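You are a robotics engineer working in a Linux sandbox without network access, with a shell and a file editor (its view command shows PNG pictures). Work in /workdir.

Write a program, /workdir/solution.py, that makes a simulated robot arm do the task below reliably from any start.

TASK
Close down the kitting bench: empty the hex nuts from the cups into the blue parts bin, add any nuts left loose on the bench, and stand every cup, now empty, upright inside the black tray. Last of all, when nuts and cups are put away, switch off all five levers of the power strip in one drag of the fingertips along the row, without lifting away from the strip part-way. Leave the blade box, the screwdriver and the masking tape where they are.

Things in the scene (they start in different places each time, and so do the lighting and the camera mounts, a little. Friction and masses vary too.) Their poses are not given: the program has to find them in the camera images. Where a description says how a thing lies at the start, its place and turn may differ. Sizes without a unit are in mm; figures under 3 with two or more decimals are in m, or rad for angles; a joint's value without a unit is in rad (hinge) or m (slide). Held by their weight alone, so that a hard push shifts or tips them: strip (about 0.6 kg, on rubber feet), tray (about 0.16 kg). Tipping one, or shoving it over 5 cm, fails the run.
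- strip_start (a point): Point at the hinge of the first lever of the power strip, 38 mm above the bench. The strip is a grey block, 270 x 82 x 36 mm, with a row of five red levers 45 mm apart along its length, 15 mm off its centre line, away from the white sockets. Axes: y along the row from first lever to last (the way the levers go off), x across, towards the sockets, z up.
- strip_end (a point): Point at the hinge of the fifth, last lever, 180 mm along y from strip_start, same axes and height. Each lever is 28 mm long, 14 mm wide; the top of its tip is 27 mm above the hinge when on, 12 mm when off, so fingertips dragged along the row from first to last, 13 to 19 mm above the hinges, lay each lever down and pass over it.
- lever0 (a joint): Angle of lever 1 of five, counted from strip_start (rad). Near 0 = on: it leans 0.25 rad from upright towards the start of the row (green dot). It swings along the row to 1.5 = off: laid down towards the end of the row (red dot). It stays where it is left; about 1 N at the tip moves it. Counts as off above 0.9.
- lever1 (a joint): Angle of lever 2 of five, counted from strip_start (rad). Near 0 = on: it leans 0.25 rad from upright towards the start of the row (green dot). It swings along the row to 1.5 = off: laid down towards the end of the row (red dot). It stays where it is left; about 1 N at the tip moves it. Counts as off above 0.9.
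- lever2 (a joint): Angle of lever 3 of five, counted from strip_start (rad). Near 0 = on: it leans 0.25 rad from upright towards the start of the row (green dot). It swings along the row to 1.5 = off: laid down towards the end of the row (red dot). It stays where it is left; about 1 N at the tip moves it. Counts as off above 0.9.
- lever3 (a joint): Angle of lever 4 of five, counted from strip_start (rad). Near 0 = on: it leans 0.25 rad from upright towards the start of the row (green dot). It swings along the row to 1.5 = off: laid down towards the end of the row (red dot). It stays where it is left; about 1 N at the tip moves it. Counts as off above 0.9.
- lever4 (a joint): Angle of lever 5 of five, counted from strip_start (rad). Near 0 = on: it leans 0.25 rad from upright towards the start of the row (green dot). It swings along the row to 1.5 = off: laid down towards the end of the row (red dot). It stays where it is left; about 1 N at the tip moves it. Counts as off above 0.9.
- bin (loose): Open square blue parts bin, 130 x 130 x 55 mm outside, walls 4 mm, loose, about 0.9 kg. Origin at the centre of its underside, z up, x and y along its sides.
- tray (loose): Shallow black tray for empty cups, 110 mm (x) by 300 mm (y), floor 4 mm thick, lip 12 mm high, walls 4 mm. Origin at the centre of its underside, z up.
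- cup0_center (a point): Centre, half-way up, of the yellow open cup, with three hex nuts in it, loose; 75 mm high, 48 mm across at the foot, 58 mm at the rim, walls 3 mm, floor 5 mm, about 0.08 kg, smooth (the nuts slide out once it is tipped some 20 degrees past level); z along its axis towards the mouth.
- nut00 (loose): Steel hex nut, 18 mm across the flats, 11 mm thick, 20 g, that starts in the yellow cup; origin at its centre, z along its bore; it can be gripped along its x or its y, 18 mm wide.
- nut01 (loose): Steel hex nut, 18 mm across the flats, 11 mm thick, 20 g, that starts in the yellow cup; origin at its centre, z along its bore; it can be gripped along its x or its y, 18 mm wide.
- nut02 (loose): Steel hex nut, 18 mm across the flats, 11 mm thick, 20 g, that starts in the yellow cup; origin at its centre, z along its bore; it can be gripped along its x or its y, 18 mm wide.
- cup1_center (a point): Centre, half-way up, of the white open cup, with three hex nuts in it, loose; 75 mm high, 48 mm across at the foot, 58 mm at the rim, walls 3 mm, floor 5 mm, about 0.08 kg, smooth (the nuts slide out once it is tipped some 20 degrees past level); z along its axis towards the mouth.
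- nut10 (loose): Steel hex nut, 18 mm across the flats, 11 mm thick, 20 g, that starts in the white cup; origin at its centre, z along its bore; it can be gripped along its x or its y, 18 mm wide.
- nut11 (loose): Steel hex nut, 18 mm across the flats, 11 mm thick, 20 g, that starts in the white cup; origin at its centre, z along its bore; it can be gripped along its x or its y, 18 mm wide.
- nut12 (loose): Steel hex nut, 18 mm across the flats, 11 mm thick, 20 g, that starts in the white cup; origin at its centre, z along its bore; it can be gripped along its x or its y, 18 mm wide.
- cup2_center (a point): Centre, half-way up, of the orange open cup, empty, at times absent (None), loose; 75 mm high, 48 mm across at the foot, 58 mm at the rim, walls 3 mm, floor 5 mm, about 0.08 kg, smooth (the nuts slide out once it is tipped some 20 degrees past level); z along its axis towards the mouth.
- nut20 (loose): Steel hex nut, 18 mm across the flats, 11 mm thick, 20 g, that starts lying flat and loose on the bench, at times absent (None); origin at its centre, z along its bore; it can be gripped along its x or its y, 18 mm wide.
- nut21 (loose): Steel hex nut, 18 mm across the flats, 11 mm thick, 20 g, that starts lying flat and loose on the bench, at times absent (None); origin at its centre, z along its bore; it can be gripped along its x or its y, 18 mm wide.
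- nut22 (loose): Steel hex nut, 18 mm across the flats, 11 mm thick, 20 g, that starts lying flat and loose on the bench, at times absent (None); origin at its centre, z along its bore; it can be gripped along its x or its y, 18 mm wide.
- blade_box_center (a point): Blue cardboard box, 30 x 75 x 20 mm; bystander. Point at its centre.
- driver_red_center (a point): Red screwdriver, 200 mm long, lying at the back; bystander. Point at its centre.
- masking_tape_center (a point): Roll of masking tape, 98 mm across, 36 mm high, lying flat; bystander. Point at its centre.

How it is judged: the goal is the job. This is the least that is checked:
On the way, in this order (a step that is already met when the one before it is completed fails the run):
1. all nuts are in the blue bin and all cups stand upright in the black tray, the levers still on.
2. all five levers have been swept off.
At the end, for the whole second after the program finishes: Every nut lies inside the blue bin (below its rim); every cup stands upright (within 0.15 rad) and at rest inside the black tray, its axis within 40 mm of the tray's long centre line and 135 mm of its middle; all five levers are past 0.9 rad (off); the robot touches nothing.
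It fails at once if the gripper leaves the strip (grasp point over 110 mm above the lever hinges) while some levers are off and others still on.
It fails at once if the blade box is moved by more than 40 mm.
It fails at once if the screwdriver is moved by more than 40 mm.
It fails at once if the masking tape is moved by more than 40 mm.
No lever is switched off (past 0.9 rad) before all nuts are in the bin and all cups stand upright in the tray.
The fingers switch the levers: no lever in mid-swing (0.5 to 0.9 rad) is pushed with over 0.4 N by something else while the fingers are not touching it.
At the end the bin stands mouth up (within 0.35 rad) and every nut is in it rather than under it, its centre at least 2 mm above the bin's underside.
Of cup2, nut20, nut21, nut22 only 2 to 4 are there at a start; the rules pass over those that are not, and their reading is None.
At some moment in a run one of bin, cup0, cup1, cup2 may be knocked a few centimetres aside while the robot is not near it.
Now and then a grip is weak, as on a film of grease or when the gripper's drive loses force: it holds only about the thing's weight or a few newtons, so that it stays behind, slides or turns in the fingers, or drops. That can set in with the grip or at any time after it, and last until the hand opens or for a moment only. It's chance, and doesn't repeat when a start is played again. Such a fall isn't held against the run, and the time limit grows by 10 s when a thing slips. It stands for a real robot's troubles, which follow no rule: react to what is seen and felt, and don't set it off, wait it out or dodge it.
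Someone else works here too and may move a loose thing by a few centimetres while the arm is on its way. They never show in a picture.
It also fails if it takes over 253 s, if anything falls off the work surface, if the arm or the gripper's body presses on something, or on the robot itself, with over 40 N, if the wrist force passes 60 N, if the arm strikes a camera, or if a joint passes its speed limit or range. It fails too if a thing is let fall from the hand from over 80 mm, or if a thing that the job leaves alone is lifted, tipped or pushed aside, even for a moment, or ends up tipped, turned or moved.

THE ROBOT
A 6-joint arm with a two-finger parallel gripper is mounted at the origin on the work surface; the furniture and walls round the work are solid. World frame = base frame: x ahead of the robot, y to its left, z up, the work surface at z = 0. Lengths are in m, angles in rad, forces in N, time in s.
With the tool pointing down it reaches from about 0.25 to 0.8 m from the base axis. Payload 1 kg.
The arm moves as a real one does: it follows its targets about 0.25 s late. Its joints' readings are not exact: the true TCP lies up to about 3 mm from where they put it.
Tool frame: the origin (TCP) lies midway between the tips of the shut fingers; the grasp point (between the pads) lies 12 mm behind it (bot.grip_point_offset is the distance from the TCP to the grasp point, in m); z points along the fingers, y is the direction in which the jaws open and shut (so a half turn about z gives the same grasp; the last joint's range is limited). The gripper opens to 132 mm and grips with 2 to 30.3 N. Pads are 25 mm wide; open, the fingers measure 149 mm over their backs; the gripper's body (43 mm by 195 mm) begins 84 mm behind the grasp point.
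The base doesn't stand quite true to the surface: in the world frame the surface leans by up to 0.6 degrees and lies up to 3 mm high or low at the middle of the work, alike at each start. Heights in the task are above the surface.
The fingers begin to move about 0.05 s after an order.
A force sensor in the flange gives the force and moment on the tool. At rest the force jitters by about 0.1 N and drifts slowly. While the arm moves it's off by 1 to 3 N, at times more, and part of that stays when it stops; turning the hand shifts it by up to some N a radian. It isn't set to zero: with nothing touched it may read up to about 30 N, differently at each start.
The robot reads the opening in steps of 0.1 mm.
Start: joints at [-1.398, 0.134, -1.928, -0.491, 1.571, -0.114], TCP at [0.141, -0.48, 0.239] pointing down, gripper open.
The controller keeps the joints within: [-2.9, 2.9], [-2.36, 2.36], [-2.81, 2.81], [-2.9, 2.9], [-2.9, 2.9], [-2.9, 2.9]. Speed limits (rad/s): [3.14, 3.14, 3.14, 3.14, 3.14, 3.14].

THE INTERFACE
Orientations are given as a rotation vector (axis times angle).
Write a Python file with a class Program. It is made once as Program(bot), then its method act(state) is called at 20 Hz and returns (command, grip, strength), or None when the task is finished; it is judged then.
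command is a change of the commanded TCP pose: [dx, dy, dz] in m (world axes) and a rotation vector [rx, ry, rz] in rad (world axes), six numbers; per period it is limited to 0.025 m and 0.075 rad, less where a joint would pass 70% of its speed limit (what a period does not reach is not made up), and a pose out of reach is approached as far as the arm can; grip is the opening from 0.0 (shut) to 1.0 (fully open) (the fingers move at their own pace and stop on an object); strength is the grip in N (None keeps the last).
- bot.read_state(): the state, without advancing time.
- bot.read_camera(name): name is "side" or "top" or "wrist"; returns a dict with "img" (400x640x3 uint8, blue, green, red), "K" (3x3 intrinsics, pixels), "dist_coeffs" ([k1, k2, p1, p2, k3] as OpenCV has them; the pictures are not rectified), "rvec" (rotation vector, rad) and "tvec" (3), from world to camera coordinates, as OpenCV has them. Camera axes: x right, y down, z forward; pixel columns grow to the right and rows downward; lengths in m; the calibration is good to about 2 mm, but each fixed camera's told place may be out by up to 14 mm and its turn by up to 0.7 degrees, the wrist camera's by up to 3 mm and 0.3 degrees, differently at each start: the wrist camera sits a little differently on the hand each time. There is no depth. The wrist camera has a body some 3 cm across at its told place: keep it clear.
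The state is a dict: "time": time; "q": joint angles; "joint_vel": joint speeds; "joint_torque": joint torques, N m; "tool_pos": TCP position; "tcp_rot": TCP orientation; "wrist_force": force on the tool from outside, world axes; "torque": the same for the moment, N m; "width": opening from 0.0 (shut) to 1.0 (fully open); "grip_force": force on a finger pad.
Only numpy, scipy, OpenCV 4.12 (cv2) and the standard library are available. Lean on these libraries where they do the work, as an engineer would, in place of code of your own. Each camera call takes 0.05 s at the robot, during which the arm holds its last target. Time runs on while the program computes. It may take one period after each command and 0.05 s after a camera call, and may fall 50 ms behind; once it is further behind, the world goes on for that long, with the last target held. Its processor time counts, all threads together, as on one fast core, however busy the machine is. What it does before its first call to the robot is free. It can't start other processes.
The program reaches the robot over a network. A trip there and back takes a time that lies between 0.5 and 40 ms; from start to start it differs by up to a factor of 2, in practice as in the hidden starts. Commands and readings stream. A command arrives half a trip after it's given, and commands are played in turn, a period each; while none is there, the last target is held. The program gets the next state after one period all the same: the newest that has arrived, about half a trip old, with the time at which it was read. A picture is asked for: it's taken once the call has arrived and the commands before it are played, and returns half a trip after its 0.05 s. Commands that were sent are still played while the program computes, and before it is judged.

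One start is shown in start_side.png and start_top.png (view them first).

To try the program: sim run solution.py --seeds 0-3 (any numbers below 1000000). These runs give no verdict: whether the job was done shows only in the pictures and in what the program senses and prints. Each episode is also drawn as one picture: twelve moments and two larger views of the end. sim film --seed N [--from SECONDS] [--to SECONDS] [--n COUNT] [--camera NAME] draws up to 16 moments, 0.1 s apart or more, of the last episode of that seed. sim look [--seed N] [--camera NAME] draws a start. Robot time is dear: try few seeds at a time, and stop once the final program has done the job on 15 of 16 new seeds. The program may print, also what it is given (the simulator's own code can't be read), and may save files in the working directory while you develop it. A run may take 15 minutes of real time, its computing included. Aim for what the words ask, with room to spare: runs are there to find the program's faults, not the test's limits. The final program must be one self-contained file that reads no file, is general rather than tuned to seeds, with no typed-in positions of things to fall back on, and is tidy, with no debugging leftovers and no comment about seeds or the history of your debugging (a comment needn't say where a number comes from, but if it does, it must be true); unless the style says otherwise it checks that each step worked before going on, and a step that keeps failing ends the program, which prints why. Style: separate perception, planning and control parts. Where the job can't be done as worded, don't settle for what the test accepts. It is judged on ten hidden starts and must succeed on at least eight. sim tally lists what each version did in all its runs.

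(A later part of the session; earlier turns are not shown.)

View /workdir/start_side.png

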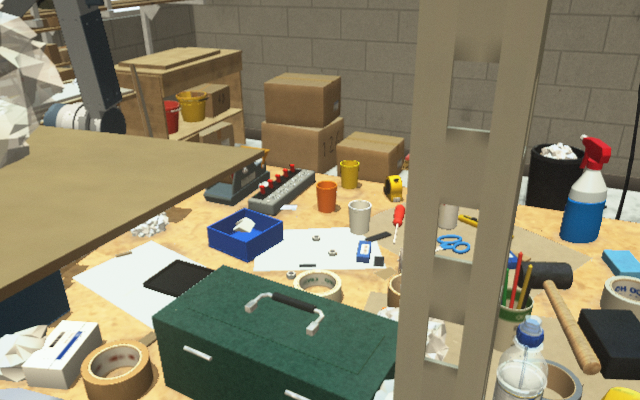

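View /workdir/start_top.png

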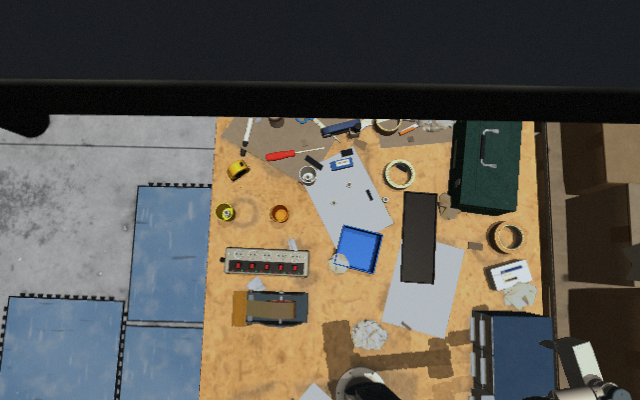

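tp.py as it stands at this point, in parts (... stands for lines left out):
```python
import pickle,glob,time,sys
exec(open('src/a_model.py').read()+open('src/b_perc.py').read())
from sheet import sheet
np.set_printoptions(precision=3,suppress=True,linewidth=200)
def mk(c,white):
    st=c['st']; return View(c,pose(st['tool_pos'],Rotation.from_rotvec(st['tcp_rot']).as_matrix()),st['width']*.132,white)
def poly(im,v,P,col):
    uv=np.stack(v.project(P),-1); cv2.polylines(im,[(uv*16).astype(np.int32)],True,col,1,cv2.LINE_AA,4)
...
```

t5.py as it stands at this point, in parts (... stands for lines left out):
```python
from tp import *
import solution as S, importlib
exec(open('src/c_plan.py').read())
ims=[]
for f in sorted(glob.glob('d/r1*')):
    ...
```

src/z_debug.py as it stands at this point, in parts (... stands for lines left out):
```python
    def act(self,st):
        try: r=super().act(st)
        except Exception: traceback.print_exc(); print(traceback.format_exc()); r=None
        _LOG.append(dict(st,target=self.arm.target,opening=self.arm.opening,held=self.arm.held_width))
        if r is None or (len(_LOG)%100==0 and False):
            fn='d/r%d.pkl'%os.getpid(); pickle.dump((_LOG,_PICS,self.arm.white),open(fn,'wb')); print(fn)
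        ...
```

```bash
cd /workdir; python3 - <<'E'
import re
def sub(s,a,b):
    assert a in s,a
    return s.replace(a,b)
def between(s,a,b,new):
    i=s.index(a); j=s.index(b,i) if b else len(s); return s[:i]+new+s[j:]
# ---------------- model
s=open('src/a_model.py').read()
s=sub(s,'''    @property
    def frame(self):
        return pose([*self.xy, 0.0]''','''    @property
    def frame(self):
        return pose([*self.xy, 0.0]''')
s=sub(s,"    yaw: float = 0.0        # a direction in which it can be gripped\n","    yaw: float = 0.0        # a direction in which it can be gripped\n    on_edge: bool = False\n")
s=sub(s,'''    nuts: list = field(default_factory=list)
''','''    nuts: list = field(default_factory=list)

    def floor(self, point):
        """Height of what a thing at a point rests on."""
        return WALL if self.tray.covers(point) or self.bin.covers(point) else 0.0
''')
open('src/a_model.py','w').write(s)
# ---------------- perception
s=open('src/b_perc.py').read()
s=between(s,"        self.hidden = np.zeros(flat","    def hide(self","""        self.hidden = np.zeros(flat.shape[:2], bool)
        self._layers = {}
        self._cover(apply(tool, grid([0.0, 0.0215], [-0.1, 0.1], [-0.098, -0.12])))
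        for side in (-1, 1):
            self._cover(apply(tool, finger_block(side, opening, 0.016, 0.037, [-0.086, -0.1])))

    def hide_fingers(self):
        for side in (-1, 1):
            self._cover(apply(self.tool, np.vstack([finger_block(side, self.opening, 0.0135, 0.006, [0.001]),
                                                    finger_block(side, self.opening, 0.014, 0.012, [-0.09])])))
        return self

""")
s=sub(s,'''        self.K = np.array(shot["K"], float)''','''        self.tool, self.opening = tool, opening
        camera = np.array(shot["K"], float)''').replace("self.K","camera")
s=sub(s,"class View:",'''def finger_block(side, opening, half_width, thickness, depths):
    return grid([-half_width, half_width], side * (opening / 2 + np.array([-0.002, thickness])), depths)


class View:''')
s=sub(s,'''    def hide(self, cup):
        """Leave a held cup out of what is read from now on."""
''','''    def hide_cup(self, cup):
''')
s=sub(s,'''        outline = apply(cup.frame, np.vstack([ring + UP * CUP_HEIGHT / 2, ring - UP * CUP_HEIGHT / 2]))
        self._cover(outline)
        self._layers.clear()
''','''        self._cover(apply(cup.frame, np.vstack([ring + UP * CUP_HEIGHT / 2, ring - UP * CUP_HEIGHT / 2])))
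        return self
''')
s=sub(s,"np.ones((7, 7), np.uint8)) > 0\n","np.ones((7, 7), np.uint8)) > 0\n        self._layers.clear()\n")
s=sub(s,'''    """Places to try: the whole work area, or the surroundings of a point."""
    if near is None:
        return grid(np.arange(*WORK_X, step), np.arange(*WORK_Y, step))''','''    """Places to try: the work area with a margin, or the surroundings of a point."""
    if near is None:
        return grid(np.arange(WORK_X[0] - 0.04, WORK_X[1], step), np.arange(WORK_Y[0] - 0.05, WORK_Y[1], step))''')
s=sub(s,'''def cup_score(views, centres, axes, colour, blur):
    """How well cups at the given poses match the pictures, by their contours and their colour."""
''','''def cup_match(views, centres, axes, colour, blur):
    """How well cups at the given poses match the pictures by contours and colour, and the contours' length."""
''')
s=sub(s,'''    return pooled(edges, weights) * ramp(pooled(colours, doubt=0.02), 0.15, 0.75)
''','''    seen = sum((weight * np.isfinite(edge)).sum(1) for edge, weight in zip(edges, weights))
    return pooled(edges, weights) * ramp(pooled(colours, doubt=0.02), 0.15, 0.75), seen


def cup_score(views, centres, axes, colour, blur):
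    return cup_match(views, centres, axes, colour, blur)[0]
''')
s=sub(s,"CUP_SEEN = 0.27     # least score of a cup that is really there","CUP_SEEN, CUP_CLEAR = 0.25, 0.38        # scores of a cup that is there, and of one that is plainly seen")
s=sub(s,"def find_upright_cup(views, colour, near=None, floor=0.0):","def find_upright_cup(views, colour, near=None, floor=0.0):")
s=sub(s,"places = with_colour(views, search_area(0.005, near), CUP_HEIGHT, colour, 0.018)","places = with_colour(views, search_area(0.005, near, 0.075), CUP_HEIGHT, colour, 0.018)")
s=between(s,"def find_held_cup","# ---- nuts",'''def find_cup(views, colour, last):
    """A cup in any pose; the costlier searches are made only if it is not standing near its last place."""
    best = None
    for search in (lambda: find_upright_cup(views, colour, last.centre, WALL / 2),
                   lambda: find_upright_cup(views, colour),
                   lambda: find_fallen_cup(views, colour, last.centre, 0.12),
                   lambda: find_fallen_cup(views, colour)):
        cup = search()
        if cup and (best is None or cup.score > best.score + 0.02):
            best = cup
        if best and best.score > CUP_CLEAR:
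            break
    return best


def find_held_cup(view, expected):
    """The cup between the fingers, which can only have slid along the pads or turned about them."""
    rotation = view.tool[:3, :3]

    def placed(guesses):
        return (expected.centre + guesses[:, :3] @ rotation.T,
                Rotation.from_rotvec(guesses[:, 3:] * rotation[:, 1]).apply(expected.axis))

    def match(guesses, blur):
        return cup_match([view], *placed(guesses), expected.colour, blur)

    def fit(best):
        for blur, scale in ((3.0, 1.0), (1.0, 0.4)):
            best, _ = climb(lambda g: match(g, blur)[0], best, scale * np.array([0.003, 0.002, 0.003, 0.08]), 5, 80)
        return best

    slides = np.linspace(-0.03, 0.03, 11)
    guesses = grid(slides, [0.0], slides, np.linspace(-np.pi, np.pi, 36, endpoint=False))
    values = evaluate(lambda g: np.multiply(*match(g, 4.0)), guesses)
    others = peaks(guesses[:, [3, 1, 0, 2]], values, 2, 0.4)
    fits = np.array([fit(np.zeros(4))] + [fit(other[[2, 1, 3, 0]]) for other in others])
    scores, lengths = match(fits, 1.0)
    best = np.argmax(scores * lengths * np.where(np.arange(len(fits)) == 0, 1.15, 1.0))
    centres, axes = placed(fits)
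    return Cup(expected.colour, centres[best], axes[best], scores[best])


''')
s=sub(s,"0.001 * np.cross(UP, around), 0.5)[0]","0.001 * np.cross(UP, around), 0.6)[0]")
s=sub(s,"def find_nuts(view, near=None, reach=0.06, least=0.2):","def find_nuts(view, least, near=None, reach=0.06, floor=0.0):")
s=s.replace("nut_score(view, g)","nut_score(view, g, floor)").replace("np.full(len(places), NUT_THICKNESS)].reshape","np.full(len(places), floor + NUT_THICKNESS)].reshape").replace("np.r_[best, NUT_THICKNESS / 2], value","np.r_[best, floor + NUT_THICKNESS / 2], value").replace("-np.inf), 25, 0.012","-np.inf), 60, 0.012")
s=between(s,"def loose_nuts",None,'''def in_the_open(scene, point, margin=0.0):
    """Whether a point is clear of the bin, the strip, the cups and the solid bystanders."""
    return not (scene.bin.covers(point, margin) or scene.strip.covers(point, margin + 0.003)
                or any(box.covers(point, margin) for box in scene.bystanders if not box.round)
                or any(np.linalg.norm((cup.centre - point)[:2]) < 0.03 for cup in scene.cups.values()))


def survey_nuts(views, scene):
    """Nuts outside the bin that are seen plainly or in two views, and the colours of cups with a nut inside."""
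    sightings = sorted((nut for view in views for nut in find_nuts(view, 0.3)), key=lambda nut: -nut.score)
    nuts = []
    for nut in sightings:
        support = sum(np.linalg.norm(nut.centre - other.centre) < 0.007 for other in sightings)
        if ((nut.score > 0.6 or nut.score > 0.4 and support >= 2) and in_the_open(scene, nut.centre, 0.003)
                and all(np.linalg.norm(nut.centre - other.centre) > 0.014 for other in nuts)):
            nuts.append(nut)
    filled = {cup.colour for cup in scene.cups.values() for nut in sightings
              if cup.upright and nut.score > 0.55 and np.linalg.norm((cup.centre - nut.centre)[:2]) < 0.02}
    return nuts, filled


''')
open('src/b_perc.py','w').write(s)
# ---------------- planning
s=open('src/c_plan.py').read()
s=sub(s,'''def inverse(tools):
    """Elbow-up joint angles for tool poses (..., 4, 4); NaN where the arm cannot go with room to spare."""''','''def inverse(tools, spare=True):
    """Elbow-up joint angles for tool poses (..., 4, 4); NaN where the arm cannot go, or not with room to spare."""''')
s=sub(s,"    return np.where(fine[..., None], q, np.nan)","    return np.where(fine[..., None], q, np.nan) if spare else q")
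s=sub(s,"    def room(self, tools, opening, held=None):","    def room(self, tools, opening, held=None, spare=True):")
s=sub(s,"        q = inverse(tools)\n        reachable = np.isfinite(q[..., 0])","        q = inverse(tools, spare)\n        reachable = np.isfinite(q).all(-1)")
s=sub(s,"inverse(np.stack([first, last]))","inverse(np.stack([first, last]), spare=False)")
s=sub(s,"obstacles.room(across, opening)\n","obstacles.room(across, opening, spare=False)\n")
s=sub(s,'''    q = inverse(path)
    return bool(np.isfinite(q).all() and np.abs(np.diff(q, axis=0)).max() < 0.6)''','''    return bool(np.isfinite(inverse(path[2:])).all() and np.abs(np.diff(inverse(path, False), axis=0)).max() < 0.6)''')
s=between(s,"def plan_cup_grasp","def over_levers",'''def plan_cup_grasp(scene, cup, q_now):
    """A grasp across the cup: the tool pose and the opening.

    Slanted by some 55 degrees it can both stand the cup up and tip it over without the hand reaching the bench.
    """
    slants = np.radians([56, 50, 42] if cup.upright else [56, 50, 62, 67, 80, 90, 105, 120, 135, 150])
    options = grid(slants, np.arange(-np.pi, np.pi, np.pi / 24))
    tools = cup.frame @ pose(np.zeros(3), turn(2, options[:, 1])) @ cup_grip(options[:, 0])
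    from_above = tools[:, 2, 2] < -0.45
    tools, slants = tools[from_above], options[from_above, 0]
    obstacles = Obstacles(scene, without=cup.colour)
    q = inverse(tools)
    onward = inverse(pose([*scene.bin.xy, 0.13], turn(2, -1.3)) @ cup_grip(GOOD_SLANT))
    costs = 0.4 * effort(q_now, q) + effort(onward, q) + np.minimum(6.0 * np.abs(slants - GOOD_SLANT), 2.0)
    costs += 3.0 * ((slants < SLANT_RANGE[0]) | (slants > SLANT_RANGE[1])) + 6.0 * np.abs(tools[:, 2, 1])
    best = (np.inf, None, None)
    for opening, penalty in ((CUP_OPENING, 0.0), (0.07, 1.5), (0.062, 3.0)):
        ways = np.stack([backed_off(tools, d) for d in (0.0, 0.015, 0.03, 0.06, CUP_STANDOFF)], 1)
        lowest = apply(tools, hand_spheres(opening)[0][:, :3])[..., 2].min(1)
        cost = costs + penalty + crowding(np.where(lowest > 0.012, obstacles.room(ways, opening).min(1), -1.0), 0.015)
        if cost.min() < best[0]:
            best = (cost.min(), tools[cost.argmin()], opening)
        if best[0] < 3.0:
            break
    if best[1] is None:
        raise Failure("no room to grasp it")
    return best[1:]


def slant_of(held):
    """Angle from the way the hand leaves the cup to the cup's axis, positive towards the camera."""
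    return np.arctan2(held[0, 2], -held[2, 2])


def cup_yaw(frame):
    return np.arctan2(-frame[0, 1], frame[1, 1])


def carry(obstacles, start, goal, held, opening):
    """Path that takes a held cup from one pose to another, mouth up if it is so at both; None if there is none."""
    first, last = start @ held, goal @ held
    yaws = cup_yaw(first), cup_yaw(last)
    share = np.linspace(0.0, 1.0, 30)
    swing = (yaws[1] - yaws[0] + np.pi) % (2 * np.pi) - np.pi
    leans = [turn(2, -yaw) @ frame[:3, :3] for yaw, frame in zip(yaws, (first, last))]
    line = straight(pose(first[:3, 3], leans[0]), pose(last[:3, 3], leans[1]), len(share))
    bulge = np.sqrt(np.abs(np.sin(np.pi * share)))
    for total in (swing, swing - np.copysign(2 * np.pi, swing)):
        for arch, lean in ((0.0, 0.0), (0.03, 0.0), (0.03, 0.6), (0.1, 0.7)):
            cups = pose(line[:, :3, 3] + arch * bulge[:, None] * UP,
                        turn(2, yaws[0] + total * share) @ turn(1, lean * bulge) @ line[:, :3, :3])
            path = cups @ np.linalg.inv(held)
            if smooth_joints(path):
                room = obstacles.room(path, opening, held, spare=False)
                if room.min() > min(0.006, room[0] - 0.001):
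                    return path
    return None


''')
s=sub(s,"CUP_OPENING = 0.086\n","GOOD_SLANT = np.radians(56)\nSLANT_RANGE = np.radians([46, 69])      # from which a cup can be both poured and stood up\nCUP_OPENING = 0.086\n")
s=sub(s,"effort(inverse(start), inverse(goals))","effort(inverse(start, False), inverse(goals))")
s=sub(s,"np.argsort(costs)[:10]","np.argsort(costs)[:16]")
s=between(s,"def standing(","def bench_spots",'''def plan_tray_view(scene, obstacles, tool, held, opening):
    """The way to a pose beside the tray from which the camera sees it past the held cup."""
    azimuths = (scene.tray.yaw + np.pi / 2 + grid([0.0, np.pi], [-0.5, -0.25, 0.0, 0.25, 0.5])).sum(1) \\
        - (scene.tray.yaw + np.pi / 2)
    centres = np.r_[scene.tray.xy, CARRY_HEIGHT + 0.05] - 0.125 * heading(azimuths)
    goals = pose(centres, turn(2, azimuths) @ turn(1, slant_of(held) - 0.65)) @ np.linalg.inv(held)
    costs = crowding(obstacles.room(goals, opening, held)) + 2.0 * np.abs(np.cos(azimuths - scene.tray.yaw))
    return best_carry(scene, obstacles, tool, goals, costs, held, opening)[1]


def plan_set_down(scene, obstacles, tool, held, opening, spots, spot_costs, floor):
    """Choose a spot and a side from which to put the cup there: the pose, the way to above it, and the opening.

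    The cup is stood upright if the grip allows that, and else laid on its side.
    """
    slant = slant_of(held)
    tilt = 0.0 if -0.75 < slant < SLANT_RANGE[1] else np.copysign(np.pi / 2 - CUP_TAPER, slant)
    height = floor + (CUP_RADIUS if tilt else CUP_HEIGHT / 2)
    options = grid(np.arange(len(spots)), AZIMUTHS)
    index = options[:, 0].astype(int)
    tools = pose(np.c_[spots[index], np.full(len(index), height)],
                 turn(2, options[:, 1]) @ turn(1, tilt)) @ np.linalg.inv(held)
    above = shifted(tools, UP * (CARRY_HEIGHT - floor))
    leaving = np.stack([backed_off(tools, d) for d in (0.0, 0.03, 0.06, CUP_STANDOFF)], 1)
    openings = np.array([0.078, 0.066])
    costs = np.stack([crowding(obstacles.room(leaving, width).min(1), 0.014) for width in openings]) + [[0.0], [0.7]]
    total = costs.min(0) + crowding(obstacles.room(above, opening, held), 0.006) + spot_costs[index]
    if tilt:
        total += 1.5 * np.abs(np.sin(options[:, 1] - 0.5 - np.pi / 2))      # lying so that it is easy to pick up
    best, way = best_carry(scene, obstacles, tool, above, total, held, opening)
    return tools[best], way, openings[costs[:, best].argmin()]


def tray_spots(scene, colour):
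    """Free spots on the tray's centre line, and their costs.

    The ends are filled first, and of them the one nearer the base: the hand swings out over the other when it pours.
    """
    spots = apply(scene.tray.frame, np.linspace(-0.1, 0.1, 17)[:, None] * [1.0, 0.0, 0.0])[:, :2]
    gaps = np.min([np.full(len(spots), 0.2)] + [np.linalg.norm(spots - cup.centre[:2], axis=1)
                                                for cup in scene.cups.values()
                                                if cup.colour != colour and scene.tray.covers(cup.centre, 0.03)], 0)
    if gaps.max() < 0.066:
        raise Failure("no free spot in the tray")
    costs = np.where(gaps > 0.065, 10.0 * np.linalg.norm(spots, axis=1) - 30.0 * gaps, np.inf)
    best = np.argsort(costs)[:6]
    return spots[best], costs[best]


''')
s=sub(s,'''    azimuths = (scene.tray.yaw + np.pi / 2 + grid([0.0, np.pi], [-0.5, -0.25, 0.0, 0.25, 0.5])).sum(1) \\
        - (scene.tray.yaw + np.pi / 2)
''','''    azimuths = scene.tray.yaw + grid([-np.pi / 2, np.pi / 2], np.linspace(-0.5, 0.5, 5)).sum(1)
''')
s=sub(s,'''    room = obstacles.distance(np.c_[spots, np.full(len(spots), 0.006)])
''','''    spots = np.vstack([spots, near[:2]])
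    spots = spots[[not scene.bin.covers(np.r_[spot, 0.0]) for spot in spots]]
    room = obstacles.distance(np.c_[spots, np.full(len(spots), 0.004)])
''')
s=sub(s,"    costs = np.where(room > 0.042, 12.0 * np.linalg.norm(spots - near[:2], axis=1) - 20 * np.minimum(room, 0.06), np.inf)","    costs = np.where(room > 0.045, 12.0 * np.linalg.norm(spots - near[:2], axis=1) - 40 * np.minimum(room, 0.07), np.inf)")
s=sub(s,"    tools = pose(nut.centre + 0.002 * UP + options","    tools = pose(np.r_[nut.centre[:2], scene.floor(nut.centre) + 0.007] + options")
s=sub(s,"grid(nut.yaw + np.arange(6) * np.pi / 3, [0.0, -0.2, 0.2], [0.0, -0.005, 0.005])","grid(nut.yaw + np.arange(0, 2 * np.pi, np.pi / (2 if nut.on_edge else 3)),\n                   [0.0, -0.2, 0.2, -0.5, 0.5], [0.0, -0.004, 0.004, -0.008, 0.008])")
s=sub(s,'''        room = obstacles.room(np.stack([shifted(tools, UP * h) for h in (0.008, 0.04, 0.08)], 1), opening).min(1)
''','''        room = obstacles.room(np.stack([shifted(tools, UP * h) for h in (0.0, 0.04, 0.08)], 1), opening).min(1)
''')
s=sub(s,"    obstacles = Obstacles(scene)\n    best = (np.inf, None, None)\n    for opening, penalty in ((0.04, 0.0), (0.03, 1.0)):","    obstacles = Obstacles(scene)\n    best = (np.inf, None, None)\n    for opening, penalty in ((0.04, 0.0), (0.03, 1.2)):")
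s=sub(s,"            self._add(box.frame, [0.0, 0.0, WALL / 2], [*half[:2], WALL / 2])\n","")
s=sub(s,'''    spots = spots[[not scene.bin.covers(np.r_[spot, 0.0]) for spot in spots]]''','''    spots = spots[[scene.floor(np.r_[spot, 0.0]) == 0.0 for spot in spots]]''')
open('src/c_plan.py','w').write(s)
# ---------------- control
s=open('src/d_ctrl.py').read()
s=between(s,"class Slip","    @property\n    def tool",'''class Dropped(Failure):
    """What was held has left the fingers."""


class Arm:
    def __init__(self, bot):
        self.bot = bot
        self.state = bot.read_state()
        self.target = self.tool             # the commanded pose, the sum of the commands given
        self.opening = FULL_OPENING
        self.least_width = None             # while a thing is held, the width under which it is gone
        self.white = None

''')
s=sub(s,"class Dropped","GRIP_FORCE = 25.0\n\n\nclass Dropped")
s=sub(s,'''    def look(self):
        shot''','''    @property
    def joints(self):
        return np.array(self.state["q"])

    @property
    def holding(self):
        return self.least_width is not None

    @property
    def weak(self):
        return self.state["grip_force"] < 0.6 * GRIP_FORCE

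    def picture(self):
        shot''')
s=sub(s,"    def step(self","    def look(self):\n        return self.picture().hide_fingers()\n\n    def step(self")
s=between(s,"        yield command,","    def wait",'''        yield command, self.opening / FULL_OPENING, GRIP_FORCE
        if self.holding and self.width < self.least_width:
            self.least_width = None
            raise Dropped("it dropped from the fingers")

''')
s=between(s,"    def follow","        rotations = Rot",'''    def follow(self, path, speed=0.4, turning=1.2, force_limit=25.0, until=None):
        """Play a path from rest to rest, or until a condition holds; on meeting something, go back and fail."""
''')
s=sub(s,"                break\n            yield from self.step()\n\n    def follow","                break\n            yield from self.step()\n        if np.linalg.norm(self.tool[:3, 3] - self.target[:3, 3]) > 0.015:\n            self.target = self.tool         # the controller has cut a command short\n\n    def follow")
s=sub(s,"np.diff(inverse(path), axis=0)","np.diff(inverse(path, False), axis=0)")
s=sub(s,'''                for earlier in targets[max(count - 14, 0):count][::-1]:''','''                for earlier in targets[max(count - 14, 0):count][::-1]:''')
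s=sub(s,'''                raise Failure("the hand met something")
''','''                raise Failure("the hand met something")
            if until and until():
                return
''')
s=sub(s,"np.isfinite(inverse(goal)).all()","np.isfinite(inverse(shifted(goal, 0.01 * UP), False)).all()")
s=sub(s,"self.opening, self.held_width = opening, None","self.opening, self.least_width = opening, None")
s=between(s,"    def grasp","    def touch_down",'''    def grasp(self, narrowest, widest):
        """Shut the fingers on something of the expected width; a grip that feels weak is taken afresh."""
        opening = self.opening
        for _ in range(3):
            while self.opening > 0.0:
                self.opening = self.opening - 0.005 if self.opening > narrowest else 0.0
                yield from self.step()
            widths = []
            while len(widths) < 25 and (len(widths) < 5 or np.ptp(widths[-4:]) > 0.00025):
                yield from self.step()
                widths.append(self.width)
            if not narrowest < self.width < widest:
                raise Failure(f"the fingers shut to {1000 * self.width:.0f} mm")
            if not self.weak:
                self.least_width = narrowest
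                return
            yield from self.set_fingers(opening)
        raise Failure("the grip stays weak")

''')
s=sub(s,"height + 0.001 - self","height + 0.0015 - self")
open('src/d_ctrl.py','w').write(s)
E
cat > src/e_job.py <<'E'
# =============================================================================
# The job
# =============================================================================
# TCP places and openings for the pictures that together cover the work area
SURVEY_STOPS = ((0.44, -0.15, FULL_OPENING), (0.60, -0.03, 0.0), (0.60, 0.28, 0.0), (0.45, 0.27, FULL_OPENING))
SURVEY_HEIGHT = 0.28
ATTEMPTS = 5


class Job:
    def __init__(self, arm):
        self.arm, self.scene = arm, Scene()
        self.empty = {"orange"}             # colours of the cups that hold no nuts
        self.in_hand = None                 # colour of the held cup
        self.held = None                    # its frame in the tool's
        self.not_nuts = []                  # marks that proved not to be nuts from close by
        self.failures = Counter()

    def say(self, text):
        print(f"{self.arm.state['time']:6.1f} s  {text}")

    def run(self):
        try:
            yield from self.arm.rise(SURVEY_HEIGHT + 0.02)
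            yield from self.put_away()
            yield from self.switch_off()
            yield from self.put_away()
            self.say("done")
        except Failure as why:
            self.say(f"stopped: {why}")
        yield from self.arm.wait(0.3)

    def attempt(self, name, step):
        """Run a step; after a failure get clear and return False, but give up on one that keeps failing."""
        try:
            yield from step
            return True
        except Failure as why:
            self.say(f"{name}: {why}")
            self.failures[name] += 1
            yield from self.get_clear()
            if self.failures[name] >= ATTEMPTS:
                raise Failure(f"{name} keeps failing: {why}") from why
            return False

    def get_clear(self):
        """Put down what is held, and withdraw the hand."""
        arm = self.arm
        try:
            if arm.holding and self.in_hand:
                yield from self.put_cup_on_bench()
            elif arm.holding:
                yield from arm.line(shifted(arm.target, UP * min(NUT_CARRY_HEIGHT - 0.01 - arm.target[2, 3], 0.0)))
        except Dropped:
            pass
        self.in_hand = None
        yield from arm.set_fingers(min(arm.width + 0.012, FULL_OPENING))
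        if arm.target[2, 3] < 0.08 and arm.target[2, 2] < -0.5:
            yield from arm.line(backed_off(arm.target, 0.06), 0.15)
        yield from arm.rise(0.18)

    def go(self, goal, opening):
        """Take the empty hand to a pose clear of things."""
        arm = self.arm
        obstacles = Obstacles(self.scene) if self.scene.bin else None
        arm.opening = opening
        for leg in transit(obstacles, arm.target, goal, max(opening, arm.width)):
            yield from arm.follow(leg)

    def view_from(self, goal, opening):
        yield from self.go(goal, opening)
        yield from self.arm.settle()
        return self.arm.look()

    # ---- looking ------------------------------------------------------------
    def survey(self):
        """Look over the whole work area and find everything in it."""
        scene, views = self.scene, []
        for x, y, opening in SURVEY_STOPS[::-1 if self.arm.target[1, 3] > 0.15 else 1]:
            views.append((yield from self.view_from(pose([x, y, SURVEY_HEIGHT], pointing_down(0.0)), opening)))
        first = scene.bin is None
        scene.bin, scene.tray = find_bin(views), find_tray(views, scene.tray) or scene.tray
        scene.strip = scene.strip or find_strip(views)
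        for name in ("bin", "tray", "strip"):
            if getattr(scene, name) is None:
                raise Failure(f"cannot find the {name}")
        if first:
            scene.bystanders = find_bystanders(views, scene.bin)
        for colour in ("yellow", "white", "orange") if first else list(scene.cups):
            cup = find_upright_cup(views, colour) if first else find_cup(views, colour, scene.cups[colour])
            if cup and cup.score > CUP_SEEN:
                scene.cups[colour] = cup
            elif not first or colour != "orange":
                raise Failure(f"cannot find the {colour} cup")
        nuts, filled = survey_nuts(views, scene)
        self.empty -= filled
        scene.nuts = [nut for nut in nuts if nut.score > 0.62
                      or all(np.linalg.norm(nut.centre[:2] - mark[:2]) > 0.01 for mark in self.not_nuts)]
        self.say(f"seen: cups {', '.join(scene.cups)}; {len(scene.nuts)} loose nuts")

    def refresh(self, view):
        """Update the bin and the standing cups where a view shows them; tells how far the most moved one has gone."""
        scene, moves = self.scene, [0.0]
        parts_bin = find_bin([view], scene.bin.xy)
        if parts_bin:
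            moves.append(np.linalg.norm(parts_bin.xy - scene.bin.xy))
            scene.bin = parts_bin
        for colour, cup in scene.cups.items():
            if cup.upright and colour != self.in_hand:
                seen = find_upright_cup([view], colour, cup.centre, scene.floor(cup.centre))
                if seen and seen.score > CUP_CLEAR and np.linalg.norm(seen.centre - cup.centre) > 0.008:
                    moves.append(np.linalg.norm(seen.centre - cup.centre))
                    scene.cups[colour] = seen
        return max(moves)

    def is_put_away(self, cup):
        along, across, height = np.abs(self.scene.tray.local(cup.centre))
        return cup.colour in self.empty and cup.upright and along < 0.13 and across < 0.034 and height < 0.05

    def put_away(self):
        """Work until a fresh survey finds nothing left to do."""
        scene = self.scene
        while True:
            yield from self.survey()
            cups = [cup for cup in scene.cups.values() if not self.is_put_away(cup)]
            cups.sort(key=lambda cup: (self.failures[f"{cup.colour} cup"] // 2, cup.upright,
                                       cup.colour in self.empty, -cup.centre[1]))
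            steps = [(f"{cup.colour} cup", self.clear_cup(cup.colour)) for cup in cups]
            steps += [("loose nut", self.clear_nut(nut)) for nut in scene.nuts]
            changed = False
            for name, step in steps:
                marks = len(self.not_nuts)
                worked = yield from self.attempt(name, step)
                changed |= len(self.not_nuts) == marks
                if not worked:
                    break
            if not changed:
                return

    # ---- cups ---------------------------------------------------------------
    def clear_cup(self, colour):
        yield from self.pick_cup(colour)
        slant = slant_of(self.held)
        if slant > SLANT_RANGE[1] or slant < SLANT_RANGE[0] and colour not in self.empty:
            raise Failure("it could only be grasped awkwardly, and needs a new grasp")
        if colour not in self.empty:
            yield from self.pour()
        yield from self.put_cup_in_tray()

    def relocate_cup(self, view, cup):
        if cup.upright:
            found = find_upright_cup([view], cup.colour, cup.centre, self.scene.floor(cup.centre))
        else:
            found = refit_cup([view], cup, 0.002, 0.05)
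        if found is None or found.score < CUP_SEEN:
            raise Failure("it is not where it was")
        self.scene.cups[cup.colour] = found
        return found

    def pick_cup(self, colour):
        arm, scene = self.arm, self.scene
        for _ in range(4):
            before = scene.cups[colour]
            grasp, opening = plan_cup_grasp(scene, before, arm.joints)
            view = yield from self.view_from(backed_off(grasp, CUP_STANDOFF), opening)
            cup = self.relocate_cup(view, before)
            if max(np.linalg.norm(cup.centre - before.centre), self.refresh(view)) < 0.012:
                grasp = shifted(grasp, cup.centre - before.centre)
                break
        else:
            raise Failure("it does not keep still")
        yield from arm.line(backed_off(grasp, 0.06), 0.2)
        yield from arm.line(grasp, 0.12 if cup.upright else 0.04, force_limit=7.0)
        yield from arm.settle(0.05)
        yield from arm.grasp(0.044, 0.063)
        self.in_hand, self.held = colour, held_frame(arm.tool, cup)
        yield from arm.line(shifted(arm.target, UP * (CARRY_HEIGHT + CUP_HEIGHT / 2 - cup.centre[2])), 0.2)
        yield from self.check_grip()

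    def see_held_cup(self):
        """Measure how the cup sits in the fingers; returns the rest of the view, and whether the cup has slipped."""
        arm = self.arm
        yield from arm.settle()
        view, frame = arm.picture(), arm.tool @ self.held
        cup = find_held_cup(view, Cup(self.in_hand, frame[:3, 3], frame[:3, 2]))
        slid, turned = np.linalg.norm(cup.centre - frame[:3, 3]), np.arccos(min(cup.axis @ frame[:3, 2], 1.0))
        self.say(f"DBG held {cup.score:.2f} slid {1000 * slid:.1f} turned {np.degrees(turned):.1f} w {arm.width*1000:.1f} f {arm.state['grip_force']:.1f}")
        seen = cup.score > 0.18
        if seen and (cup.score > 0.45 or slid > 0.009 or turned > 0.15):
            self.held = held_frame(arm.tool, cup)
            self.held[1, 3] = 0.0           # the fingers centre it
        self.scene.cups[self.in_hand] = cup
        return view.hide_cup(cup).hide_fingers(), not seen or slid > 0.014 or turned > 0.25

    def check_grip(self):
        view, slipped = yield from self.see_held_cup()
        if slipped or self.arm.weak:
            raise Failure("it has slipped in the fingers" if slipped else "the grip has gone weak")
        return view

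    def pour(self):
        arm, scene = self.arm, self.scene
        for _ in range(4):
            side, way = plan_pour(scene, Obstacles(scene, self.in_hand), arm.target, self.held, arm.width)
            yield from arm.follow(way, 0.3)
            view = yield from self.check_grip()
            if find_bin([view], scene.bin.xy) is None:
                raise Failure("the bin is not where it was")
            if self.refresh(view) < 0.012:
                break
        else:
            raise Failure("the bin does not keep still")
        path = pour_path(scene.bin, *side, self.held)
        self.say(f"DBG pour {side}")
        for leg, turning in ((np.concatenate([[arm.target], path[1:14]]), 1.1), (path[13:], 0.7)):
            if not arm.weak:
                yield from arm.follow(leg, 0.25, turning, until=lambda: arm.weak)
        finished = np.allclose(arm.target, path[-1], atol=1e-4)
        yield from arm.wait(0.3 * finished)
        _, slipped = yield from self.see_held_cup()
        if finished and (arm.tool @ self.held)[2, 2] < np.cos(POUR_TILT - 0.15):
            self.empty.add(self.in_hand)
            self.say(f"{self.in_hand} cup is poured out")
        if slipped or not finished:
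            yield from self.unwind_over_bin(side[0])
            raise Failure("it slipped while being poured")
        yield from arm.follow(path[::-1])
        if self.in_hand not in self.empty:
            raise Failure("it was not tipped far enough")

    def unwind_over_bin(self, azimuth):
        """Bring the hand back upright with the cup above the bin, where whatever falls out belongs."""
        arm = self.arm
        centre = pose([*self.scene.bin.xy, BIN_SIZE[2] + 0.068], pointing_down(azimuth, -0.2))
        yield from arm.line(shifted(arm.target, 0.015 * UP), 0.1)
        yield from arm.follow(straight(backed_off(arm.target, GRASP_DEPTH), centre) @ pose(GRASP_DEPTH * UP), 0.1, 0.8)

    def put_cup_in_tray(self):
        arm, scene, colour = self.arm, self.scene, self.in_hand
        yield from arm.follow(plan_tray_view(scene, Obstacles(scene, colour), arm.target, self.held, arm.width), 0.3)
        view, _ = yield from self.see_held_cup()
        tray = find_tray([view], scene.tray)
        self.say(f"DBG tray {tray and (tray.xy-scene.tray.xy)*1000}")
        if tray and abs(scene.tray.local(np.r_[tray.xy, 0.0])[1]) > 0.008:
            scene.tray = tray
        self.refresh(view)
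        if not 0.0 < slant_of(self.held) < SLANT_RANGE[1]:
            raise Failure("it has turned in the fingers")
        yield from self.set_down(*tray_spots(scene, colour), WALL)
        yield from arm.settle()
        cup = self.relocate_cup(arm.look(), scene.cups[colour])
        if not self.is_put_away(cup):
            raise Failure("it does not stand in the tray")
        self.say(f"{colour} cup stands in the tray")

    def put_cup_on_bench(self):
        arm, scene = self.arm, self.scene
        centre = (arm.target @ self.held)[:3, 3]
        yield from arm.line(shifted(arm.target, UP * max(CARRY_HEIGHT + CUP_HEIGHT / 2 - centre[2], 0.0)), 0.15)
        view, _ = yield from self.see_held_cup()
        self.refresh(view)
        yield from self.set_down(*bench_spots(scene, Obstacles(scene, self.in_hand), centre), 0.0)

    def set_down(self, spots, costs, floor):
        """Lower the held cup on to one of the spots until it is felt to rest there, let go and back off."""
        arm, scene, colour = self.arm, self.scene, self.in_hand
        for _ in range(3):
            planned = self.held
            goal, way, opening = plan_set_down(scene, Obstacles(scene, colour), arm.target, planned, arm.width,
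                                               spots, costs, floor)
            yield from arm.follow(way, 0.3)
            yield from self.see_held_cup()
            if abs(slant_of(self.held) - slant_of(planned)) < 0.15:
                break
        rest = goal @ planned
        goal = rest @ np.linalg.inv(self.held) if abs(slant_of(self.held) - slant_of(planned)) < 0.15 else goal
        yield from arm.line(shifted(goal, UP * 0.007), 0.14, force_limit=7.0)
        h = yield from arm.touch_down(0.017, 0.007)
        self.say(f"DBG touch {h and (h-goal[2,3])*1000}")
        yield from arm.set_fingers(opening)
        scene.cups[colour], self.in_hand = Cup(colour, rest[:3, 3], rest[:3, 2]), None
        yield from arm.line(backed_off(arm.target, CUP_STANDOFF), 0.2)

    # ---- nuts ---------------------------------------------------------------
    def relocate_nut(self, view, nut):
        """Find a nut again from close by; returns how far it is from where it was thought to be, or None."""
        scene = self.scene
        others = [other for other in scene.nuts if other is not nut]
        found = [seen for seen in find_nuts(view, 0.3, nut.centre, 0.06, scene.floor(nut.centre))
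                 if in_the_open(scene, seen.centre)
                 and (seen.score > 0.5 or np.linalg.norm((seen.centre - nut.centre)[:2]) < 0.008)
                 and all(np.linalg.norm((seen.centre - other.centre)[:2]) > 0.01 for other in others)]
        if not found:
            return None
        seen = max(found, key=lambda seen: seen.score - 3.0 * np.linalg.norm(seen.centre - nut.centre))
        moved = (seen.centre - nut.centre) * [1.0, 1.0, 0.0]
        nut.centre, nut.yaw, nut.score = seen.centre, nut_yaw(view, seen), seen.score
        self.say(f"DBG nut {seen.score:.2f} {nut.centre} {moved*1000} {np.degrees(nut.yaw):.0f}")
        return moved

    def dismiss(self, nut):
        self.not_nuts.append(nut.centre)
        self.scene.nuts = [other for other in self.scene.nuts if other is not nut]
        self.say("a mark on the bench is no nut")

    def clear_nut(self, nut):
        arm, scene = self.arm, self.scene
        doubtful = nut.score < 0.62
        view = yield from self.view_from(looking_at(nut.centre, HOVER), 0.04)
        self.refresh(view)
        if self.relocate_nut(view, nut) is None:
            if doubtful:
                return self.dismiss(nut)
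            raise Failure("it is not where it was")
        try:
            yield from self.pick_nut(nut)
        except Failure:
            if doubtful and nut.score < 0.5:
                self.not_nuts.append(nut.centre)
            raise
        scene.nuts = [other for other in scene.nuts if other is not nut]
        yield from self.put_nut_in_bin()

    def pick_nut(self, nut):
        arm, scene = self.arm, self.scene
        for _ in range(3):
            grasp, opening = plan_nut_grasp(scene, nut, arm.joints)
            yield from self.go(shifted(grasp, UP * (HOVER - grasp[2, 3])), opening)
            yield from arm.line(shifted(grasp, UP * 0.035), 0.2)
            yield from arm.settle()
            moved = self.relocate_nut(arm.look(), nut)
            if moved is None and nut.score > 0.55:
                raise Failure("it is not where it was")
            if moved is None or np.linalg.norm(moved) < 0.006:
                grasp = grasp if moved is None else shifted(grasp, moved)
                break
            yield from arm.rise(HOVER)
        else:
            raise Failure("it does not keep still")
        yield from arm.line(shifted(grasp, UP * 0.012), 0.1)
        yield from arm.line(grasp, 0.02, force_limit=5.0)
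        if (yield from arm.touch_down(0.016)) is None:
            raise Failure("the bench was not felt")
        yield from arm.grasp(0.009, 0.027)

    def put_nut_in_bin(self):
        arm, scene = self.arm, self.scene
        yield from arm.rise(NUT_CARRY_HEIGHT)
        for _ in range(2):
            for leg in plan_nut_carry(scene, arm.target, arm.width):
                yield from arm.follow(leg, 0.3)
            yield from arm.settle(0.06)
            parts_bin = find_bin([arm.look()], scene.bin.xy)
            if parts_bin is None:
                raise Failure("the bin is not where it was")
            moved, scene.bin = np.linalg.norm(parts_bin.xy - scene.bin.xy), parts_bin
            if moved < 0.012:
                break
        yield from arm.line(shifted(arm.target, UP * (0.048 - arm.target[2, 3])), 0.12, force_limit=7.0)
        yield from arm.settle(0.08)
        yield from arm.set_fingers(0.04)
        yield from arm.rise(HOVER)
        self.say("a loose nut is in the bin")

    # ---- levers -------------------------------------------------------------
    def switch_off(self):
        """Feel the strip's height at both ends, then drag the shut fingertips along the row."""
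        arm, scene = self.arm, self.scene
        view = yield from self.view_from(viewing_levers(scene.strip, 0.15), 0.0)
        strip = scene.strip = find_strip([view], scene.strip) or scene.strip
        end, heights = HINGES[-1, 1] + 0.028, {}
        for along in (end, -end):
            yield from arm.rise(HOVER - 0.01)
            yield from self.go(on_lever_row(strip, along, HOVER - 0.01), 0.0)
            yield from arm.settle(0.08)
            yield from arm.line(on_lever_row(strip, along, STRIP_SIZE[2] + 0.011), 0.12, force_limit=8.0)
            top = yield from arm.touch_down(0.019)
            if top is None or abs(top - STRIP_SIZE[2]) > 0.009:
                raise Failure("the top of the strip was not felt where it should be")
            heights[along] = top - STRIP_SIZE[2] + HINGES[0, 2] + DRAG_HEIGHT
        for lower in (0.0, 0.002):
            yield from arm.line(on_lever_row(strip, -end, heights[-end] - lower), 0.05)
            yield from arm.settle()
            yield from arm.line(on_lever_row(strip, end + 0.004, heights[end] - lower), 0.06, force_limit=15.0)
            yield from arm.settle()
            yield from arm.rise(HOVER)
            yield from arm.line(viewing_levers(strip, HOVER))
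            yield from arm.settle()
            off = levers_off(arm.look(), strip)
            if off.all():
                return self.say("all five levers are off")
            self.say(f"{np.count_nonzero(~off)} levers are still on")
            yield from arm.line(on_lever_row(strip, -end, HOVER))
            yield from arm.settle()
        raise Failure("the levers do not all go off")


class Program:
    def __init__(self, bot):
        self.arm = Arm(bot)
        self.job = Job(self.arm)
        self.commands = self.job.run()

    def act(self, state):
        self.arm.state = state
        return next(self.commands, None)
E
python3 - <<'E'
s=open('src/a_model.py').read()
s=s.replace("from dataclasses","from collections import Counter\nfrom dataclasses")
open('src/a_model.py','w').write(s)
s=open('src/c_plan.py').read()
s=s.replace('''HOVER = 0.105                   # TCP height that clears everything in the work area
''','''HOVER = 0.105                   # TCP height that clears everything in the work area
NUT_CARRY_HEIGHT = 0.075
DRAG_HEIGHT = 0.015             # of the fingertips above the hinges
''')
s=s.replace('''def on_lever_row''','''def plan_nut_carry(scene, tool, opening):
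    """Legs that take a held nut to above the middle of the bin, as low as things allow."""
    goal = pose([*scene.bin.xy, NUT_CARRY_HEIGHT], tool[:3, :3])
    if not np.isfinite(inverse(goal)).all():
        goal[:3, :3] = pointing_down(0.0)
    return transit(Obstacles(scene), tool, goal, opening)


def on_lever_row''')
s+='''def viewing_levers(strip, height):
    tool = on_lever_row(strip, 0.0, height)
    return shifted(tool, -0.04 * tool[:3, 0])


'''
open('src/c_plan.py','w').write(s)
s=open('src/z_debug.py').read()
s=s.replace("Arm.look","Arm.picture").replace("held=self.arm.held_width","held=self.arm.least_width,cups=dict(self.job.scene.cups) and {k:(c.centre,c.axis,c.score) for k,c in self.job.scene.cups.items()}")
open('src/z_debug.py','w').write(s)
s=open('tp.py').read()
s=s.replace("st['width']*.132,white)","st['width']*.132,white).hide_fingers()")
open('tp.py','w').write(s)
E
sh mk.sh; sim run dev.py --seeds 10,11,14,15 > log.txt; cat log.txt; python3 ev.py $(grep -o 'd/r.*pkl' log.txt) | grep "WEAK\|pkl"
```

```text
seed 10: ran (119.17 s, 2.67 s of it while the program computed)
  peaks (forces smoothed over 0.04 s; joint_speed as a share of its limit): {'wrist_N': 19.21, 'joint_speed': 0.5}; upsets: ['cup0 knocked at 31.4 s']
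  printed:
       7.0 s  seen: cups yellow, white, orange; 2 loose nuts
      15.0 s  DBG held 0.60 slid 2.1 turned 0.4 w 55.8 f 24.8
      17.1 s  DBG held 0.57 slid 1.4 turned 0.3 w 55.8 f 24.9
      17.1 s  DBG pour [-1.309  0.   ]
      20.7 s  DBG held 0.43 slid 1.8 turned 3.2 w 55.7 f 25.0
      20.7 s  yellow cup is poured out
      24.1 s  DBG held 0.63 slid 2.0 turned 3.2 w 55.7 f 25.0
      24.1 s  DBG tray [ 9.288 -0.744]
      25.5 s  DBG held 0.59 slid 1.6 turned 0.5 w 55.7 f 25.0
      29.0 s  DBG touch -4.857749051607803
      30.6 s  yellow cup stands in the tray
      36.6 s  DBG held 0.55 slid 4.7 turned 0.8 w 54.1 f 24.9
      38.3 s  DBG held 0.57 slid 1.7 turned 0.4 w 54.1 f 24.9
      39.0 s  DBG held 0.58 slid 1.6 turned 0.2 w 54.1 f 24.9
      39.0 s  DBG pour [-1.047  0.   ]
      42.5 s  DBG held 0.46 slid 1.7 turned 0.0 w 54.1 f 24.9
      42.5 s  white cup is poured out
      46.1 s  DBG held 0.62 slid 1.8 turned 0.4 w 54.1 f 24.9
      46.1 s  DBG tray [ 8.827 -1.155]
      47.5 s  DBG held 0.63 slid 1.9 turned 0.5 w 54.1 f 24.9
      51.0 s  DBG touch -4.21666923541604
      52.5 s  white cup stands in the tray
      59.9 s  DBG held 0.60 slid 4.1 turned 0.6 w 54.3 f 24.8
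      61.8 s  DBG held 0.58 slid 1.8 turned 0.8 w 54.3 f 24.8
      61.8 s  DBG tray [ 9.034 -1.643]
      63.2 s  DBG held 0.59 slid 2.3 turned 1.1 w 54.3 f 24.8
      66.7 s  DBG touch -4.6756883053751395
      68.2 s  orange cup stands in the tray
      70.9 s  DBG nut 0.42 [ 0.569 -0.089  0.005] [ 0.478 -2.482  0.   ] 9
      73.1 s  DBG nut 0.53 [ 0.568 -0.088  0.005] [-1.835  0.487  0.   ] 9
      82.6 s  a loose nut is in the bin
      84.8 s  a mark on the bench is no nut
      90.8 s  seen: cups yellow, white, orange; 0 loose nuts
     111.3 s  all five levers are off
     117.2 s  seen: cups yellow, white, orange; 0 loose nuts
     117.2 s  done
    d/r1999.pkl
seed 11: ran (161.55 s, 3.66 s of it while the program computed)
  peaks (forces smoothed over 0.04 s; joint_speed as a share of its limit): {'wrist_N': 7.09, 'joint_speed': 0.5}; upsets: ['cup1 knocked at 30.9 s']
  printed:
       7.2 s  seen: cups yellow, white, orange; 3 loose nuts
      14.4 s  DBG held 0.58 slid 2.3 turned 0.5 w 53.8 f 24.9
      16.4 s  DBG held 0.56 slid 1.5 turned 0.1 w 53.8 f 24.9
      16.4 s  DBG pour [-0.524  0.   ]
      20.0 s  DBG held 0.43 slid 1.5 turned 0.1 w 53.8 f 24.9
      20.0 s  white cup is poured out
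      23.8 s  DBG held 0.45 slid 1.7 turned 1.4 w 53.8 f 24.9
      23.8 s  DBG tray [-1.101  9.139]
      25.2 s  DBG held 0.41 slid 1.8 turned 1.2 w 53.8 f 24.9
      28.5 s  DBG touch -3.9998484804806833
      30.1 s  white cup stands in the tray
      36.0 s  DBG held 0.57 slid 3.1 turned 0.5 w 55.8 f 24.8
      37.6 s  DBG held 0.57 slid 1.4 turned 0.4 w 55.8 f 24.8
      37.6 s  DBG pour [-0.785  0.   ]
      41.2 s  DBG held 0.48 slid 1.5 turned 2.4 w 55.8 f 24.9
      41.2 s  yellow cup is poured out
      45.0 s  DBG held 0.50 slid 1.1 turned 0.3 w 55.8 f 24.9
      45.0 s  DBG tray [-0.224  0.347]
      46.5 s  DBG held 0.54 slid 1.3 turned 0.7 w 55.8 f 24.9
      49.9 s  DBG touch -4.142020457794611
      51.5 s  yellow cup stands in the tray
      58.0 s  DBG held 0.55 slid 4.5 turned 0.1 w 53.8 f 24.9
      59.6 s  DBG held 0.44 slid 1.3 turned 0.1 w 53.8 f 24.9
      59.6 s  DBG tray [ 5.322 -0.55 ]
      59.6 s  orange cup: no way to carry the cup
      59.9 s  DBG held 0.44 slid 1.2 turned 0.1 w 53.8 f 24.9
      61.3 s  DBG held 0.54 slid 1.1 turned 0.3 w 53.8 f 24.9
      64.8 s  DBG touch -4.213584563811428
      73.8 s  seen: cups yellow, white, orange; 3 loose nuts
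      81.4 s  DBG held 0.57 slid 4.8 turned 0.1 w 55.7 f 24.9
      82.7 s  DBG held 0.48 slid 1.4 turned 0.3 w 55.7 f 24.9
      82.7 s  DBG tray [5.485 9.294]
      82.7 s  orange cup: no way to carry the cup
      83.0 s  DBG held 0.47 slid 1.0 turned 0.1 w 55.7 f 24.9
      84.5 s  DBG held 0.55 slid 1.5 turned 0.4 w 55.7 f 24.9
      87.9 s  DBG touch -4.142630215345195
      97.0 s  seen: cups yellow, white, orange; 3 loose nuts
     104.5 s  DBG held 0.57 slid 4.5 turned 0.2 w 55.0 f 24.7
     105.9 s  DBG held 0.47 slid 1.4 turned 0.2 w 55.0 f 24.7
     105.9 s  DBG tray [5.277 8.4  ]
     105.9 s  orange cup: no way to carry the cup
     106.2 s  DBG held 0.47 slid 1.4 turned 0.2 w 55.0 f 24.7
     107.6 s  DBG held 0.53 slid 1.3 turned 0.6 w 55.0 f 24.7
     111.0 s  DBG touch -4.167261261684353
     120.1 s  seen: cups yellow, white, orange; 3 loose nuts
     127.7 s  DBG held 0.56 slid 4.5 turned 0.2 w 54.6 f 24.7
     129.0 s  DBG held 0.49 slid 4.7 turned 0.6 w 53.3 f 25.0
     129.0 s  DBG tray [5.22  9.189]
     129.0 s  orange cup: no way to carry the cup
     129.4 s  DBG held 0.48 slid 1.1 turned 0.3 w 53.3 f 25.0
     130.7 s  DBG held 0.55 slid 0.9 turned 0.2 w 53.3 f 25.0
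     134.5 s  DBG touch None
     143.7 s  seen: cups yellow, white, orange; 3 loose nuts
     151.4 s  DBG held 0.58 slid 4.2 turned 0.0 w 55.8 f 24.9
     152.7 s  DBG held 0.48 slid 1.1 turned 0.2 w 55.8 f 24.9
     152.7 s  DBG tray [5.332 9.151]
     152.7 s  orange cup: no way to carry the cup
     153.0 s  DBG held 0.47 slid 1.1 turned 0.2 w 55.8 f 24.9
     154.4 s  DBG held 0.54 slid 0.8 turned 0.4 w 55.8 f 24.9
     157.8 s  DBG touch -3.917256556142765
     159.9 s  stopped: orange cup keeps failing: no way to carry the cup
    d/r2001.pkl
seed 14: ran (156.86 s, 2.92 s of it while the program computed)
  peaks (forces smoothed over 0.04 s; joint_speed as a share of its limit): {'wrist_N': 11.59, 'joint_speed': 0.52}; upsets: ['cup2 knocked at 44.2 s']
  printed:
       7.0 s  seen: cups yellow, white, orange; 2 loose nuts
      15.6 s  DBG held 0.57 slid 6.9 turned 3.2 w 54.3 f 25.0
      17.0 s  DBG held 0.53 slid 1.2 turned 0.3 w 54.3 f 25.0
      17.0 s  DBG pour [-1.833  0.   ]
      20.5 s  DBG held 0.41 slid 1.1 turned 0.4 w 54.3 f 24.9
      20.5 s  white cup is poured out
      24.0 s  DBG held 0.59 slid 1.9 turned 1.9 w 54.3 f 25.0
      24.0 s  DBG tray [0.365 2.548]
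      25.8 s  DBG held 0.64 slid 1.2 turned 0.8 w 54.3 f 25.0
      29.1 s  DBG touch -3.5209558351563253
      30.6 s  white cup stands in the tray
      37.0 s  DBG held 0.60 slid 3.1 turned 0.2 w 54.5 f 24.8
      38.6 s  DBG held 0.51 slid 1.3 turned 0.2 w 54.5 f 24.8
      38.6 s  DBG pour [-1.833  0.   ]
      42.1 s  DBG held 0.39 slid 1.2 turned 0.4 w 54.3 f 24.8
      42.1 s  yellow cup is poured out
      45.6 s  DBG held 0.59 slid 1.2 turned 1.0 w 54.3 f 24.8
      45.6 s  DBG tray [0.839 2.935]
      47.1 s  DBG held 0.59 slid 1.0 turned 0.6 w 54.3 f 24.8
      50.5 s  DBG touch -3.4537494816384573
      52.0 s  yellow cup stands in the tray
      56.6 s  orange cup: it does not keep still
      64.5 s  seen: cups yellow, white, orange; 2 loose nuts
      69.2 s  orange cup: it does not keep still
      77.0 s  seen: cups yellow, white, orange; 3 loose nuts
      85.8 s  DBG held 0.50 slid 2.9 turned 0.6 w 53.7 f 24.9
      88.3 s  DBG held 0.56 slid 1.1 turned 0.2 w 53.7 f 25.0
      88.3 s  DBG tray [0.201 2.931]
      89.8 s  DBG held 0.58 slid 1.2 turned 0.1 w 53.7 f 24.9
      93.1 s  DBG touch -3.5869852555051733
      94.6 s  orange cup stands in the tray
      98.1 s  DBG nut 0.53 [ 0.651 -0.048  0.005] [ 3.281 -0.736  0.   ] 51
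      99.9 s  DBG nut 0.74 [ 0.65  -0.049  0.005] [-0.33  -0.484  0.   ] 54
     108.7 s  a loose nut is in the bin
     109.9 s  DBG nut 0.46 [0.663 0.063 0.005] [ 1.47 -1.09  0.  ] 30
     111.3 s  DBG nut 0.70 [0.663 0.063 0.005] [-0.159  0.541  0.   ] 30
     120.5 s  a loose nut is in the bin
     122.6 s  a mark on the bench is no nut
     128.6 s  seen: cups yellow, white, orange; 0 loose nuts
     149.0 s  all five levers are off
     154.9 s  seen: cups yellow, white, orange; 0 loose nuts
     154.9 s  done
    d/r2002.pkl
seed 15: ran (45.5 s, 1.67 s of it while the program computed)
  peaks (forces smoothed over 0.04 s; joint_speed as a share of its limit): {'wrist_N': 9.69, 'joint_speed': 0.54}; upsets: ['cup1 knocked at 31.7 s']
  printed:
       7.1 s  seen: cups yellow, white, orange; 2 loose nuts
      14.7 s  DBG held 0.61 slid 3.4 turned 0.9 w 53.8 f 24.9
      16.4 s  DBG held 0.59 slid 2.4 turned 0.4 w 53.8 f 24.9
      17.1 s  DBG held 0.60 slid 2.6 turned 0.1 w 53.8 f 24.9
      17.1 s  DBG pour [-1.833  0.   ]
      20.6 s  DBG held 0.44 slid 2.6 turned 0.0 w 53.7 f 24.9
      20.6 s  yellow cup is poured out
      24.3 s  DBG held 0.61 slid 2.5 turned 1.3 w 53.7 f 24.9
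      24.3 s  DBG tray [6.328 2.796]
      25.9 s  DBG held 0.60 slid 2.5 turned 0.3 w 53.7 f 24.9
      28.8 s  DBG touch -1.2313078582484662
      30.4 s  yellow cup stands in the tray
      39.2 s  DBG held 0.52 slid 4.7 turned 9.3 w 53.5 f 9.3
      39.2 s  white cup: the grip has gone weak
      39.4 s  DBG held 0.53 slid 2.5 turned 0.2 w 53.5 f 9.3
      40.8 s  DBG held 0.54 slid 3.2 turned 5.8 w 53.5 f 9.3
      42.5 s  DBG touch 9.597724979023162
      43.9 s  stopped: no free way for the hand
    d/r2003.pkl
seed 10 drawn, picture: /workdir/pics/film_37_10.png
seed 11 drawn, picture: /workdir/pics/film_37_11.png
seed 14 drawn, picture: /workdir/pics/film_37_14.png
seed 15 drawn, picture: /workdir/pics/film_37_15.png
4 run
d/r1999.pkl
d/r2001.pkl
d/r2002.pkl
  14.4-29.1 w0 53.8 range 53.8..54.5 gf min 5.3 max 25.2 WEAK 14.83-14.88 n=2
d/r2003.pkl
  38.0-42.5 w0 55.5 range 53.5..55.5 gf min 9.3 max 24.8 WEAK 38.42-42.42 n=75
```

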